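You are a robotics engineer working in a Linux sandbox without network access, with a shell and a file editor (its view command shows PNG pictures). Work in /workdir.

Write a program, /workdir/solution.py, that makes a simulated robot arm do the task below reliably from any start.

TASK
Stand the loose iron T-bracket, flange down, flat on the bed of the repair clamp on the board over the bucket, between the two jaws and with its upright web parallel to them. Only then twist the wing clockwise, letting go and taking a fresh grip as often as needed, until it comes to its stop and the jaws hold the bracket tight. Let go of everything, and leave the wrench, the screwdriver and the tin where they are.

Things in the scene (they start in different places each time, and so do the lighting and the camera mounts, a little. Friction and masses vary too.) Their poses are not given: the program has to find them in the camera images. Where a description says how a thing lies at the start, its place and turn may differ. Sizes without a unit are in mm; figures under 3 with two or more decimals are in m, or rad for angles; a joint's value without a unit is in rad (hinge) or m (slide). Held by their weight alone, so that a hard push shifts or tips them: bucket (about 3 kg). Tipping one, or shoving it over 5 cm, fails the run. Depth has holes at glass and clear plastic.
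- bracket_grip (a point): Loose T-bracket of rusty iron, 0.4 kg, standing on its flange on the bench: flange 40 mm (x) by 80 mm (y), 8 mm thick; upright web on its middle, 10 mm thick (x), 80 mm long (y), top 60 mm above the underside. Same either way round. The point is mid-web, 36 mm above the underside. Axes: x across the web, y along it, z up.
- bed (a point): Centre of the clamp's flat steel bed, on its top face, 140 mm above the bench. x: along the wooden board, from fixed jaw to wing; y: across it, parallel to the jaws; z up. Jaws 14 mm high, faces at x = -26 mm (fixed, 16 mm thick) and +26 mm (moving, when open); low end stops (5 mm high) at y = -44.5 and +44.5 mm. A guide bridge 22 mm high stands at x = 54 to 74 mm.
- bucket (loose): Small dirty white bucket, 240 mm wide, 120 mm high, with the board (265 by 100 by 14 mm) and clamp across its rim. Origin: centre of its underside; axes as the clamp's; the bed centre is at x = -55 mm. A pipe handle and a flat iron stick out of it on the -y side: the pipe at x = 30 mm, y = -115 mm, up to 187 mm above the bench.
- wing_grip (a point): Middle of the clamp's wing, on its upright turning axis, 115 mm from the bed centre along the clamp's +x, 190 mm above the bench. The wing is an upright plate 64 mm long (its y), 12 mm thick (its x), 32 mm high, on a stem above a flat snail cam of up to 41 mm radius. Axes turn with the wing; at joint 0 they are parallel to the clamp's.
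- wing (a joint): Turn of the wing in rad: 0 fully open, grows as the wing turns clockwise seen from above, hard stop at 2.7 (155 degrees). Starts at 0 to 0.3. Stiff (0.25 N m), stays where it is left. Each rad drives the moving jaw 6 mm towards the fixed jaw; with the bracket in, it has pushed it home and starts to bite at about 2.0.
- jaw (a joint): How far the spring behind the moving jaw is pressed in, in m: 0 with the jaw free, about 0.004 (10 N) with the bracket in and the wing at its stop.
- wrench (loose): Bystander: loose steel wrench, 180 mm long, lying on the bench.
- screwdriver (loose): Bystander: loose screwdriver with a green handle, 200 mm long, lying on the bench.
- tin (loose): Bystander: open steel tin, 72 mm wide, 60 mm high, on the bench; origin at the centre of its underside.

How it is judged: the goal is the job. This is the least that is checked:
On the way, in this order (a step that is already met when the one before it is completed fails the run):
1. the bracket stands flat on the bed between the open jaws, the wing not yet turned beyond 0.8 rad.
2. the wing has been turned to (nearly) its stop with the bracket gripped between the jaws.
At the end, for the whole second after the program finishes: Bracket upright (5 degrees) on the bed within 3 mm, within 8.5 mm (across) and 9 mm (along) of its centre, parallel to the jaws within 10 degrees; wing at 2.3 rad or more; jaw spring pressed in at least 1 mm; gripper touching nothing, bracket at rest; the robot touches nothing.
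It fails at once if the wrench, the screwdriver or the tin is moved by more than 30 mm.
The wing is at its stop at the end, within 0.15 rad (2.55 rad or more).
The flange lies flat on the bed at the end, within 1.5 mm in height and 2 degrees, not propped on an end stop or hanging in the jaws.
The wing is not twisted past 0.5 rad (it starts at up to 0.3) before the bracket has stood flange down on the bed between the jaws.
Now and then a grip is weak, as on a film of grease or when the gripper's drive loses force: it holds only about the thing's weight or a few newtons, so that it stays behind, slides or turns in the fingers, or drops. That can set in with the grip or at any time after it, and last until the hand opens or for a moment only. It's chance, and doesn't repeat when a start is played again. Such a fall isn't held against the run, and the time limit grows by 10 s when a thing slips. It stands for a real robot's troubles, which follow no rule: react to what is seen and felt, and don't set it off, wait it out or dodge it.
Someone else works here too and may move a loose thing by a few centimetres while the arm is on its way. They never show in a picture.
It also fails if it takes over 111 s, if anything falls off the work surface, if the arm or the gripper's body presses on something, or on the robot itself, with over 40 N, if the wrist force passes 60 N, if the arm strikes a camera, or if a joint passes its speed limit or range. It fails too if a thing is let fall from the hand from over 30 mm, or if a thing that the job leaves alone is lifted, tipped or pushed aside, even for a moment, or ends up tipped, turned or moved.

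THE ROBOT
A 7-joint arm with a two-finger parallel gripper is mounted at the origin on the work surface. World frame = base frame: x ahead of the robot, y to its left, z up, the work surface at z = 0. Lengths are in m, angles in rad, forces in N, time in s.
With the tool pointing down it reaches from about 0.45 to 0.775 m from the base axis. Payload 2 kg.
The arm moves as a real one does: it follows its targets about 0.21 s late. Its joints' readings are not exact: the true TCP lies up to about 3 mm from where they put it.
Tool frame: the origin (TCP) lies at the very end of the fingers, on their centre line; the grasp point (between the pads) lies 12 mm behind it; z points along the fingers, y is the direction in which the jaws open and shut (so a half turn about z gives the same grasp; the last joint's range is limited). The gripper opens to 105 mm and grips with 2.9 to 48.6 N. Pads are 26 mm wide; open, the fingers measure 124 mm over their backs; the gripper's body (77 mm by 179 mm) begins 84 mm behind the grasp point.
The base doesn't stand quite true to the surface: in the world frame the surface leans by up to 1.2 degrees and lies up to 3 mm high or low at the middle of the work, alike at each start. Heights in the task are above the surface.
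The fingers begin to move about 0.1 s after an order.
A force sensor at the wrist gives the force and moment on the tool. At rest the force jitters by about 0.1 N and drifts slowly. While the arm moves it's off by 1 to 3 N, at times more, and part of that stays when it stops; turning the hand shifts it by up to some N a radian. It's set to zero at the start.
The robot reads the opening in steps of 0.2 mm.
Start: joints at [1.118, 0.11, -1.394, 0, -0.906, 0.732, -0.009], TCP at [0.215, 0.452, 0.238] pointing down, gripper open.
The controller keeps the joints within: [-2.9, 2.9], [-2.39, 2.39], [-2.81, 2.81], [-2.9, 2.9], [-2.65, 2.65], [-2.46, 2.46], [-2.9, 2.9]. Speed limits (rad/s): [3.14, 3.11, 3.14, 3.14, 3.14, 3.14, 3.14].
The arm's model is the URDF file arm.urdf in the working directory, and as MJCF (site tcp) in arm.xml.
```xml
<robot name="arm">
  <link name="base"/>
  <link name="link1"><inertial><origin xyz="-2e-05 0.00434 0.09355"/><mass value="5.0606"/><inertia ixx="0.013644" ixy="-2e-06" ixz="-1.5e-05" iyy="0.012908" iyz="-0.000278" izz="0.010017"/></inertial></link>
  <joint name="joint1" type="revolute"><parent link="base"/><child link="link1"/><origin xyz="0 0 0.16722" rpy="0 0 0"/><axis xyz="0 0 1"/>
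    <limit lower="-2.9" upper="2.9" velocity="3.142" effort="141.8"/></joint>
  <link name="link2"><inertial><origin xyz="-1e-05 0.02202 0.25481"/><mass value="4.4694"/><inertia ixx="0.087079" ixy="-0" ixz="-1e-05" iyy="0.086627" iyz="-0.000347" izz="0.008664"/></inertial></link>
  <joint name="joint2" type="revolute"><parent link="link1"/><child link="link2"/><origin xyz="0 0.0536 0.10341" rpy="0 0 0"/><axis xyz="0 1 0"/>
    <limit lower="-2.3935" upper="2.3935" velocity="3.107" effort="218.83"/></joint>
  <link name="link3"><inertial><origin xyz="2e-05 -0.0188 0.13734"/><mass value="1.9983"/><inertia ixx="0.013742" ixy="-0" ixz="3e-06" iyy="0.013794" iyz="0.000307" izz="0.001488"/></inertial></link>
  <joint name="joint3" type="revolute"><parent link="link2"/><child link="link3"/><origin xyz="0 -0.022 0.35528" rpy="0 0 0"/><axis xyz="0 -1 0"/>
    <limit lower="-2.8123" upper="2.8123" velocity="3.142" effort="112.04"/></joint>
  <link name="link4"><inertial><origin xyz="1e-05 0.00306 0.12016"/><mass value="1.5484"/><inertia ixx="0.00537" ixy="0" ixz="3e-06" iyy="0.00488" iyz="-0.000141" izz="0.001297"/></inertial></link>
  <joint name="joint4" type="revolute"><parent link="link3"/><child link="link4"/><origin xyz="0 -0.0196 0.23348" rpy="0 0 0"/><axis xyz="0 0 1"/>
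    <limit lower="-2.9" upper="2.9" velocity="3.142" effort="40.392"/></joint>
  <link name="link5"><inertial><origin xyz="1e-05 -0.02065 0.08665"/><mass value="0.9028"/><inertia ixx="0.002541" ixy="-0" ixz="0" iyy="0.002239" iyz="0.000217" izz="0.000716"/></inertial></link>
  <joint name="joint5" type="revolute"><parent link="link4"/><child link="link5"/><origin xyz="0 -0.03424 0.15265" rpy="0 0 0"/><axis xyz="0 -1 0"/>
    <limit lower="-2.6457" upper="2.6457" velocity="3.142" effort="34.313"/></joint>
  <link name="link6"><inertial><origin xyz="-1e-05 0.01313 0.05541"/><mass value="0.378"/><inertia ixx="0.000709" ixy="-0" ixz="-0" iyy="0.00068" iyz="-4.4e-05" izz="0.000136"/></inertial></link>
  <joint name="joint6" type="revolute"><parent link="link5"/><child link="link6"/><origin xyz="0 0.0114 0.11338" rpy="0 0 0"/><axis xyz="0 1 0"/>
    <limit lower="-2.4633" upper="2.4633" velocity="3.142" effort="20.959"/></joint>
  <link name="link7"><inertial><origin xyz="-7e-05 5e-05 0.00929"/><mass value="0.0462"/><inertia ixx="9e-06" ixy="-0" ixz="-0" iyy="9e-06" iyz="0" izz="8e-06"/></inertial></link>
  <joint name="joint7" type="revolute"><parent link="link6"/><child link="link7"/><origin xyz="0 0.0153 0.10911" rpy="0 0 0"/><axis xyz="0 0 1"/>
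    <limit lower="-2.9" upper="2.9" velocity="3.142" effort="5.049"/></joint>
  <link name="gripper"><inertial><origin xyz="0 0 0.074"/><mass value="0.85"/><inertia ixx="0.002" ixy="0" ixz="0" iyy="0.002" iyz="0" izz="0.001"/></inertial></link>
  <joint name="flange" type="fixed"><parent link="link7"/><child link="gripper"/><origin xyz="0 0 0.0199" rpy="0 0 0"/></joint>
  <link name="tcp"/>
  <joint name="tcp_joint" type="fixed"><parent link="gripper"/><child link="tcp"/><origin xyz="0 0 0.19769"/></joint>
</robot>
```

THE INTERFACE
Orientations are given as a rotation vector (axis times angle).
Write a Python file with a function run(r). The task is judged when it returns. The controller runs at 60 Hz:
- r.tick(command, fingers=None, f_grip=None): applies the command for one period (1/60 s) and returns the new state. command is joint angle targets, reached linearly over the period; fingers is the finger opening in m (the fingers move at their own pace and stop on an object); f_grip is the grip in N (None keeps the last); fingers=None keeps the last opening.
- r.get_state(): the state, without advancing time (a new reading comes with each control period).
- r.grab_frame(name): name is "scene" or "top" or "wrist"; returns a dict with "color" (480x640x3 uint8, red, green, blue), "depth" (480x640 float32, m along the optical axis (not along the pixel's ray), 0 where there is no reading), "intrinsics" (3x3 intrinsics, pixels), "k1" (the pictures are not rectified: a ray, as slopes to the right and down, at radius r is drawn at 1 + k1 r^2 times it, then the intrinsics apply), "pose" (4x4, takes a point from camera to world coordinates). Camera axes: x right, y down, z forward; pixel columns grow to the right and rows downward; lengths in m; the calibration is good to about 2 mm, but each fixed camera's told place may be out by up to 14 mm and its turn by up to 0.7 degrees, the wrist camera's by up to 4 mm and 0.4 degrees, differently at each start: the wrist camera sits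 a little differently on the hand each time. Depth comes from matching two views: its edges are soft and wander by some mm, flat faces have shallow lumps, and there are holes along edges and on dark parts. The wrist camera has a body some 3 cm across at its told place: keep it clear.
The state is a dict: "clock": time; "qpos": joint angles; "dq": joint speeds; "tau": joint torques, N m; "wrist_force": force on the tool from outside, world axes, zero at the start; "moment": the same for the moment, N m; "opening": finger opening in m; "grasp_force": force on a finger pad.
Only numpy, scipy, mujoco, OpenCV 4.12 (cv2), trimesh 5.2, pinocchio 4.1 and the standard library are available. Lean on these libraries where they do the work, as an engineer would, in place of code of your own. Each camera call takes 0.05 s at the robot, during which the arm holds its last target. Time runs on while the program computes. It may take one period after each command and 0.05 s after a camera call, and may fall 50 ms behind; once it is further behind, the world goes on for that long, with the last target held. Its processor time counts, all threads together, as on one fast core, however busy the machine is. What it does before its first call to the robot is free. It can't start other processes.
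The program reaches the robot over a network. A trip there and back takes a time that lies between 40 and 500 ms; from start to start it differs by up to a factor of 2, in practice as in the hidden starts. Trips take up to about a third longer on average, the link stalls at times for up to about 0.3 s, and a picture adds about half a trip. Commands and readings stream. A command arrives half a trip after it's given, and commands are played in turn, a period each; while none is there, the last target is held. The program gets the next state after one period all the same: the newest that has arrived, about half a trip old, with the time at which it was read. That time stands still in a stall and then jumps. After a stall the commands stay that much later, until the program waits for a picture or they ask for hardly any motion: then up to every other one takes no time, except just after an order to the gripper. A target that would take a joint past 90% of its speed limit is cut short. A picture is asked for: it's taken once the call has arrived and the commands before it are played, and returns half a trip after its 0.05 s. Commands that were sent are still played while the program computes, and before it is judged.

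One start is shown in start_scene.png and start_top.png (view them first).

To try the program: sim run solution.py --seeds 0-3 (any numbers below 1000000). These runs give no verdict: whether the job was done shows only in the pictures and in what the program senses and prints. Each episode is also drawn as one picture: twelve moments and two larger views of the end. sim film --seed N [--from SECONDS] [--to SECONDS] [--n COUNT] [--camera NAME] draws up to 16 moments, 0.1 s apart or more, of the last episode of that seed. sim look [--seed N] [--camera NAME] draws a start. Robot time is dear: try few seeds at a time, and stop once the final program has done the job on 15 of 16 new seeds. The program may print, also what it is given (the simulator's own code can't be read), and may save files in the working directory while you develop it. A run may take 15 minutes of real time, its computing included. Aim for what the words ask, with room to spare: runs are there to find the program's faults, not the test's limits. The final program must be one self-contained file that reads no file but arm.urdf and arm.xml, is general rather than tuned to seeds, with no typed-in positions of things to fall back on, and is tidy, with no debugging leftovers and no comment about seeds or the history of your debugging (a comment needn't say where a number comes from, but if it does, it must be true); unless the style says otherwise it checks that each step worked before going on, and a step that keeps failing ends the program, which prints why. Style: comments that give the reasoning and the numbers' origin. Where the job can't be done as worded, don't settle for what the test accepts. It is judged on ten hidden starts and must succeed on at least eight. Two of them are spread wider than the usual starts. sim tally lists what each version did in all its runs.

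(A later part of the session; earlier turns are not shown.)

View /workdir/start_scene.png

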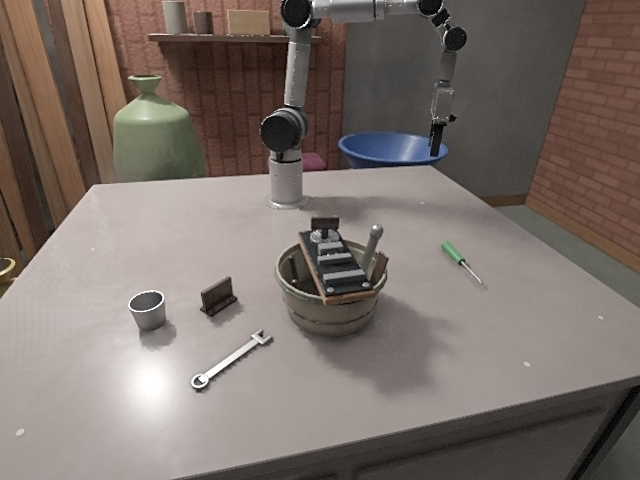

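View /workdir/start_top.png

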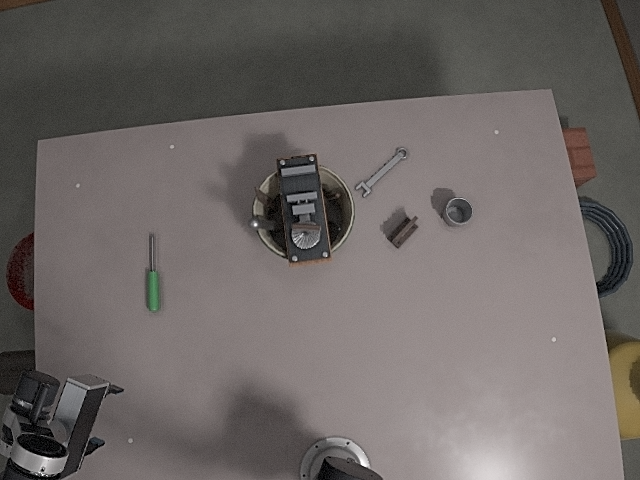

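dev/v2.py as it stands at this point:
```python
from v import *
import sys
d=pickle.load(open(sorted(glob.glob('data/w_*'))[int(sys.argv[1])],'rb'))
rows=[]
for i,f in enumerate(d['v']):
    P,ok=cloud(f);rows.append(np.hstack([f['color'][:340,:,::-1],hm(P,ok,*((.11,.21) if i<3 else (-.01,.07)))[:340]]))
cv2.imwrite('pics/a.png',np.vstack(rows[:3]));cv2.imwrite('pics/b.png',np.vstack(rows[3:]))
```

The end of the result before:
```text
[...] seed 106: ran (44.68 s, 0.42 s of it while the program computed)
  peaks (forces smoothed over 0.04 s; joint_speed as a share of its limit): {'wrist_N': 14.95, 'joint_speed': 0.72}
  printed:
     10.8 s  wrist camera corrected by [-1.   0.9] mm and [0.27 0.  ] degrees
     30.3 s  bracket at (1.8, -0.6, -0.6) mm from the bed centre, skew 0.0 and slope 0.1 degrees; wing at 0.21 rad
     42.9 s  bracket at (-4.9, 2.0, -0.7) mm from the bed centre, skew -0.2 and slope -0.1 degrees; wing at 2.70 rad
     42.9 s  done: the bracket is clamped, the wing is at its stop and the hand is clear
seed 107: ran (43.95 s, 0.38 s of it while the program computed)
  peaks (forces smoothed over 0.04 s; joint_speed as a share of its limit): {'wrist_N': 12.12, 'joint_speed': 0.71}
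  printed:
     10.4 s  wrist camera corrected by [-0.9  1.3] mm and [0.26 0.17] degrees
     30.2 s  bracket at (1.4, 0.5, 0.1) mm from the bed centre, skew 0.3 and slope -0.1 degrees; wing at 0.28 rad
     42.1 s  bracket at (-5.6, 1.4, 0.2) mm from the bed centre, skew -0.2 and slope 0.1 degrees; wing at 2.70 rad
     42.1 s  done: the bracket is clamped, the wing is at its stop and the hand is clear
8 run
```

```bash
cd /workdir; sim run solution.py --seeds 108-115; sim tally | tail -3
```

```text
seed 108: ran (44.35 s, 0.29 s of it while the program computed)
  peaks (forces smoothed over 0.04 s; joint_speed as a share of its limit): {'wrist_N': 13.26, 'joint_speed': 0.71}; upsets: ['bracket was moved 27 mm at 12.3 s']
  printed:
     10.5 s  wrist camera corrected by [-3.9  0.6] mm and [0.04 0.03] degrees
     30.1 s  bracket at (1.7, 0.1, 0.2) mm from the bed centre, skew -0.5 and slope 0.1 degrees; wing at 0.26 rad
     42.5 s  bracket at (-5.5, 1.8, 0.2) mm from the bed centre, skew -0.4 and slope -0.0 degrees; wing at 2.70 rad
     42.5 s  done: the bracket is clamped, the wing is at its stop and the hand is clear
seed 109: ran (47.81 s, 0.4 s of it while the program computed)
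  peaks (forces smoothed over 0.04 s; joint_speed as a share of its limit): {'wrist_N': 10.07, 'joint_speed': 0.71}
  printed:
     10.6 s  wrist camera corrected by [0. 5.] mm and [-0.19  0.14] degrees
     32.9 s  bracket at (1.8, 0.7, 0.1) mm from the bed centre, skew 0.0 and slope -0.1 degrees; wing at 0.21 rad
     45.9 s  bracket at (-5.6, 1.7, 0.2) mm from the bed centre, skew -0.8 and slope -0.1 degrees; wing at 2.70 rad
     45.9 s  done: the bracket is clamped, the wing is at its stop and the hand is clear
seed 110: ran (47.48 s, 0.3 s of it while the program computed)
  peaks (forces smoothed over 0.04 s; joint_speed as a share of its limit): {'wrist_N': 12.29, 'joint_speed': 0.71}
  printed:
     11.5 s  wrist camera corrected by [-3.3  0.7] mm and [0.06 0.15] degrees
     32.9 s  bracket at (1.6, -0.2, 0.0) mm from the bed centre, skew -0.5 and slope 0.0 degrees; wing at 0.12 rad
     45.7 s  bracket at (-5.7, 3.3, 0.0) mm from the bed centre, skew -0.3 and slope -0.2 degrees; wing at 2.71 rad
     45.7 s  done: the bracket is clamped, the wing is at its stop and the hand is clear
seed 111: ran (46.73 s, 0.36 s of it while the program computed)
  peaks (forces smoothed over 0.04 s; joint_speed as a share of its limit): {'wrist_N': 11.09, 'joint_speed': 0.72}
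  printed:
     11.6 s  wrist camera corrected by [-1.9  1. ] mm and [0.09 0.17] degrees
     31.5 s  bracket at (0.6, 0.0, 0.1) mm from the bed centre, skew 1.3 and slope 0.1 degrees; wing at 0.02 rad
     44.8 s  bracket at (-5.3, 1.1, 0.2) mm from the bed centre, skew -0.5 and slope -0.3 degrees; wing at 2.68 rad
     44.8 s  done: the bracket is clamped, the wing is at its stop and the hand is clear
seed 112: ran (47.67 s, 0.55 s of it while the program computed)
  peaks (forces smoothed over 0.04 s; joint_speed as a share of its limit): {'wrist_N': 14.93, 'joint_speed': 0.7}
  printed:
     10.5 s  wrist camera corrected by [-0.3  2.6] mm and [0.05 0.04] degrees
     32.7 s  bracket at (1.7, -0.8, -0.1) mm from the bed centre, skew 0.2 and slope 0.0 degrees; wing at 0.23 rad
     45.6 s  bracket at (-5.1, 1.5, -0.1) mm from the bed centre, skew -0.0 and slope -0.3 degrees; wing at 2.70 rad
     45.6 s  done: the bracket is clamped, the wing is at its stop and the hand is clear
seed 113: ran (44.24 s, 0.34 s of it while the program computed)
  peaks (forces smoothed over 0.04 s; joint_speed as a share of its limit): {'wrist_N': 11.75, 'joint_speed': 0.71}
  printed:
     10.5 s  wrist camera corrected by [2.4 1.1] mm and [-0.32  0.02] degrees
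     30.3 s  bracket at (1.5, -0.3, 0.0) mm from the bed centre, skew -0.0 and slope 0.2 degrees; wing at 0.27 rad
     42.4 s  bracket at (-5.5, 2.0, 0.1) mm from the bed centre, skew -0.5 and slope -0.2 degrees; wing at 2.70 rad
     42.4 s  done: the bracket is clamped, the wing is at its stop and the hand is clear
seed 114: ran (46.98 s, 0.52 s of it while the program computed)
  peaks (forces smoothed over 0.04 s; joint_speed as a share of its limit): {'wrist_N': 10.51, 'joint_speed': 0.72}
  printed:
     10.6 s  wrist camera corrected by [-2.3  0.4] mm and [0.09 0.12] degrees
     32.7 s  bracket at (0.8, -0.2, -0.1) mm from the bed centre, skew 0.1 and slope 0.1 degrees; wing at 0.12 rad
     45.1 s  bracket at (-5.4, 1.7, -0.0) mm from the bed centre, skew -0.2 and slope -0.0 degrees; wing at 2.69 rad
     45.1 s  done: the bracket is clamped, the wing is at its stop and the hand is clear
seed 115: ran (46.29 s, 0.49 s of it while the program computed)
  peaks (forces smoothed over 0.04 s; joint_speed as a share of its limit): {'wrist_N': 10.4, 'joint_speed': 0.72}
  printed:
     10.7 s  wrist camera corrected by [0.7 0.5] mm and [0.18 0.29] degrees
     30.5 s  bracket at (0.6, -0.0, 0.3) mm from the bed centre, skew -0.6 and slope -0.1 degrees; wing at 0.19 rad
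     44.5 s  bracket at (-5.4, 0.4, 0.3) mm from the bed centre, skew -0.5 and slope 0.1 degrees; wing at 2.71 rad
     44.5 s  done: the bracket is clamped, the wing is at its stop and the hand is clear
seed 108 drawn, picture: /workdir/pics/film_42_108.png
seed 109 drawn, picture: /workdir/pics/film_42_109.png
seed 110 drawn, picture: /workdir/pics/film_42_110.png
seed 111 drawn, picture: /workdir/pics/film_42_111.png
seed 112 drawn, picture: /workdir/pics/film_42_112.png
seed 113 drawn, picture: /workdir/pics/film_42_113.png
seed 114 drawn, picture: /workdir/pics/film_42_114.png
seed 115 drawn, picture: /workdir/pics/film_42_115.png
8 run
version 8, dev/inj_run.py: 1 runs, on seeds 12; peak wrist force 15 N, highest fall 168 mm, largest shift of a thing to be left alone 0 mm
version 9, dev/inj_run.py: 2 runs, on seeds 14-15; peak wrist force 13 N, highest fall 190 mm, largest shift of a thing to be left alone 22 mm
version 10, solution.py as it stands: 16 runs, on seeds 100-115; peak wrist force 15 N, highest fall 0 mm, largest shift of a thing to be left alone 0 mm
```

View /workdir/pics/film_42_111.png

```bash
cd /workdir; python - <<'E'
import cv2,glob,numpy as np
ims=[]
for s in range(100,116):
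    im=cv2.imread(glob.glob(f'pics/film_*_{s}.png')[0])[680:950,100:540].copy();cv2.putText(im,str(s),(5,260),0,.7,(0,255,255),2);ims.append(im)
cv2.imwrite('pics/a.png',np.vstack([np.hstack(ims[i:i+4]) for i in range(0,16,4)]))
E
grep -n -i -E "seed|debug|pickle|open\(" solution.py; wc -l solution.py
```

View /workdir/pics/a.png

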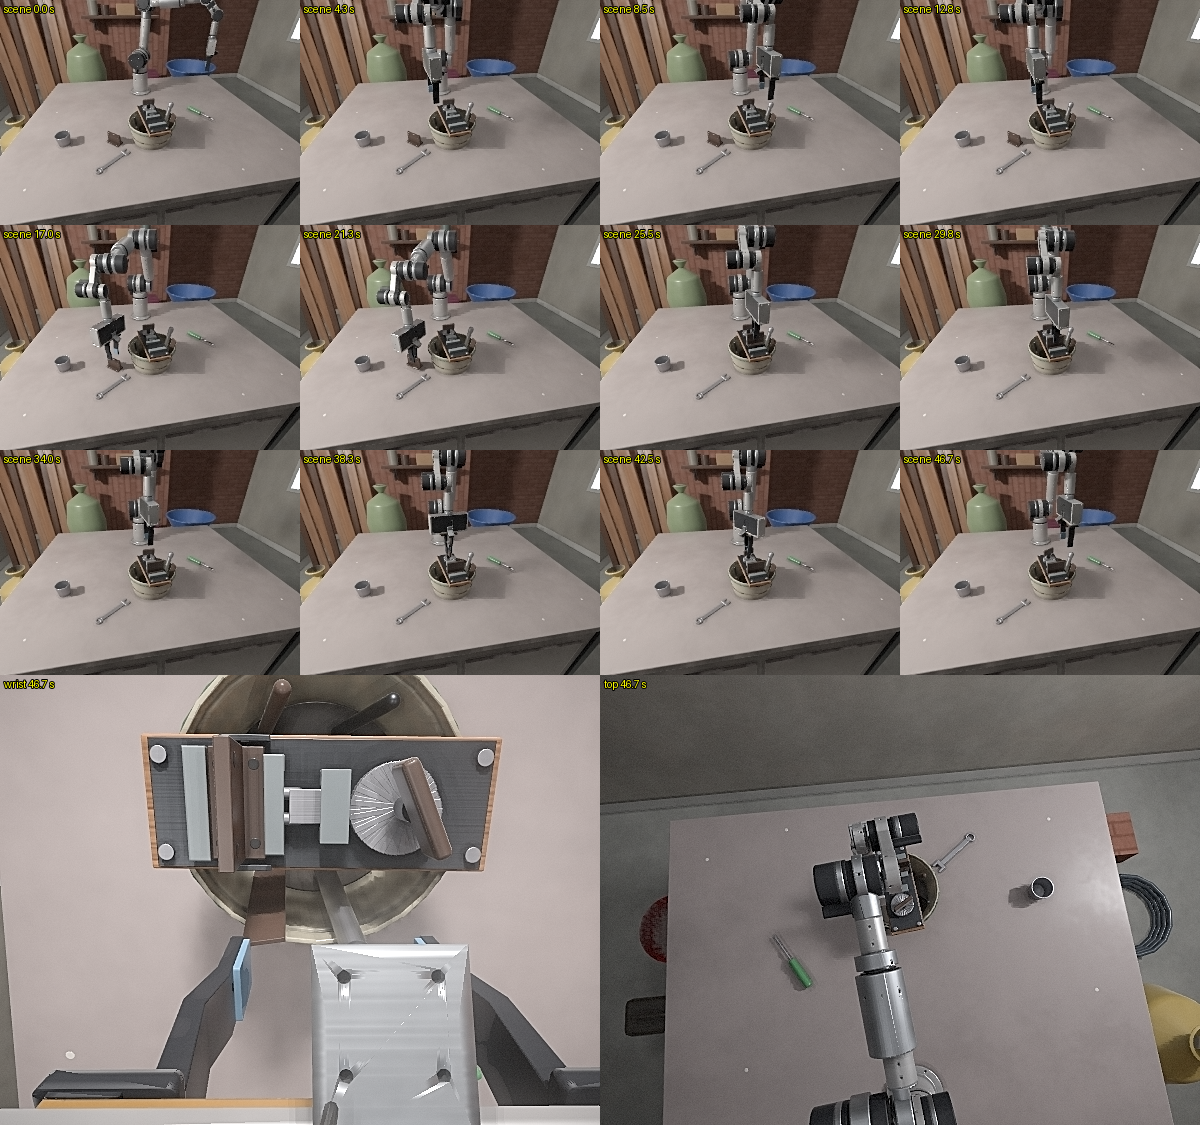

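```text
904 solution.py
```

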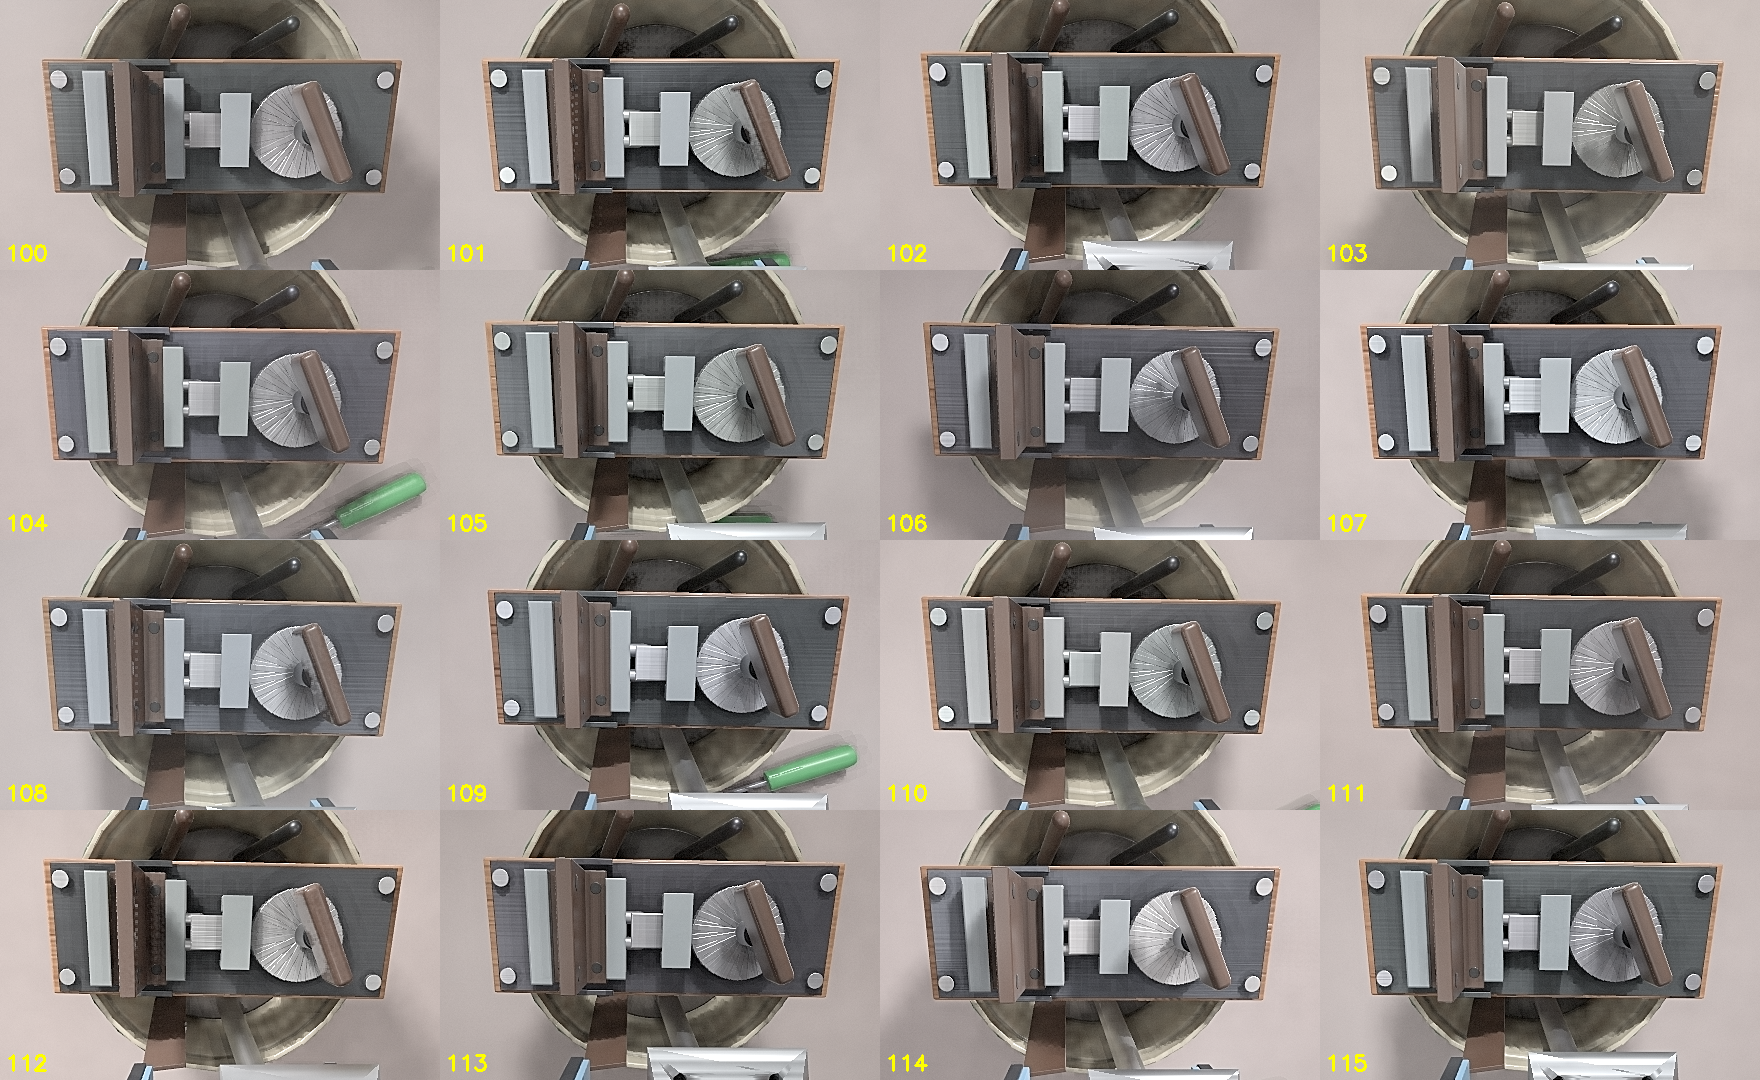

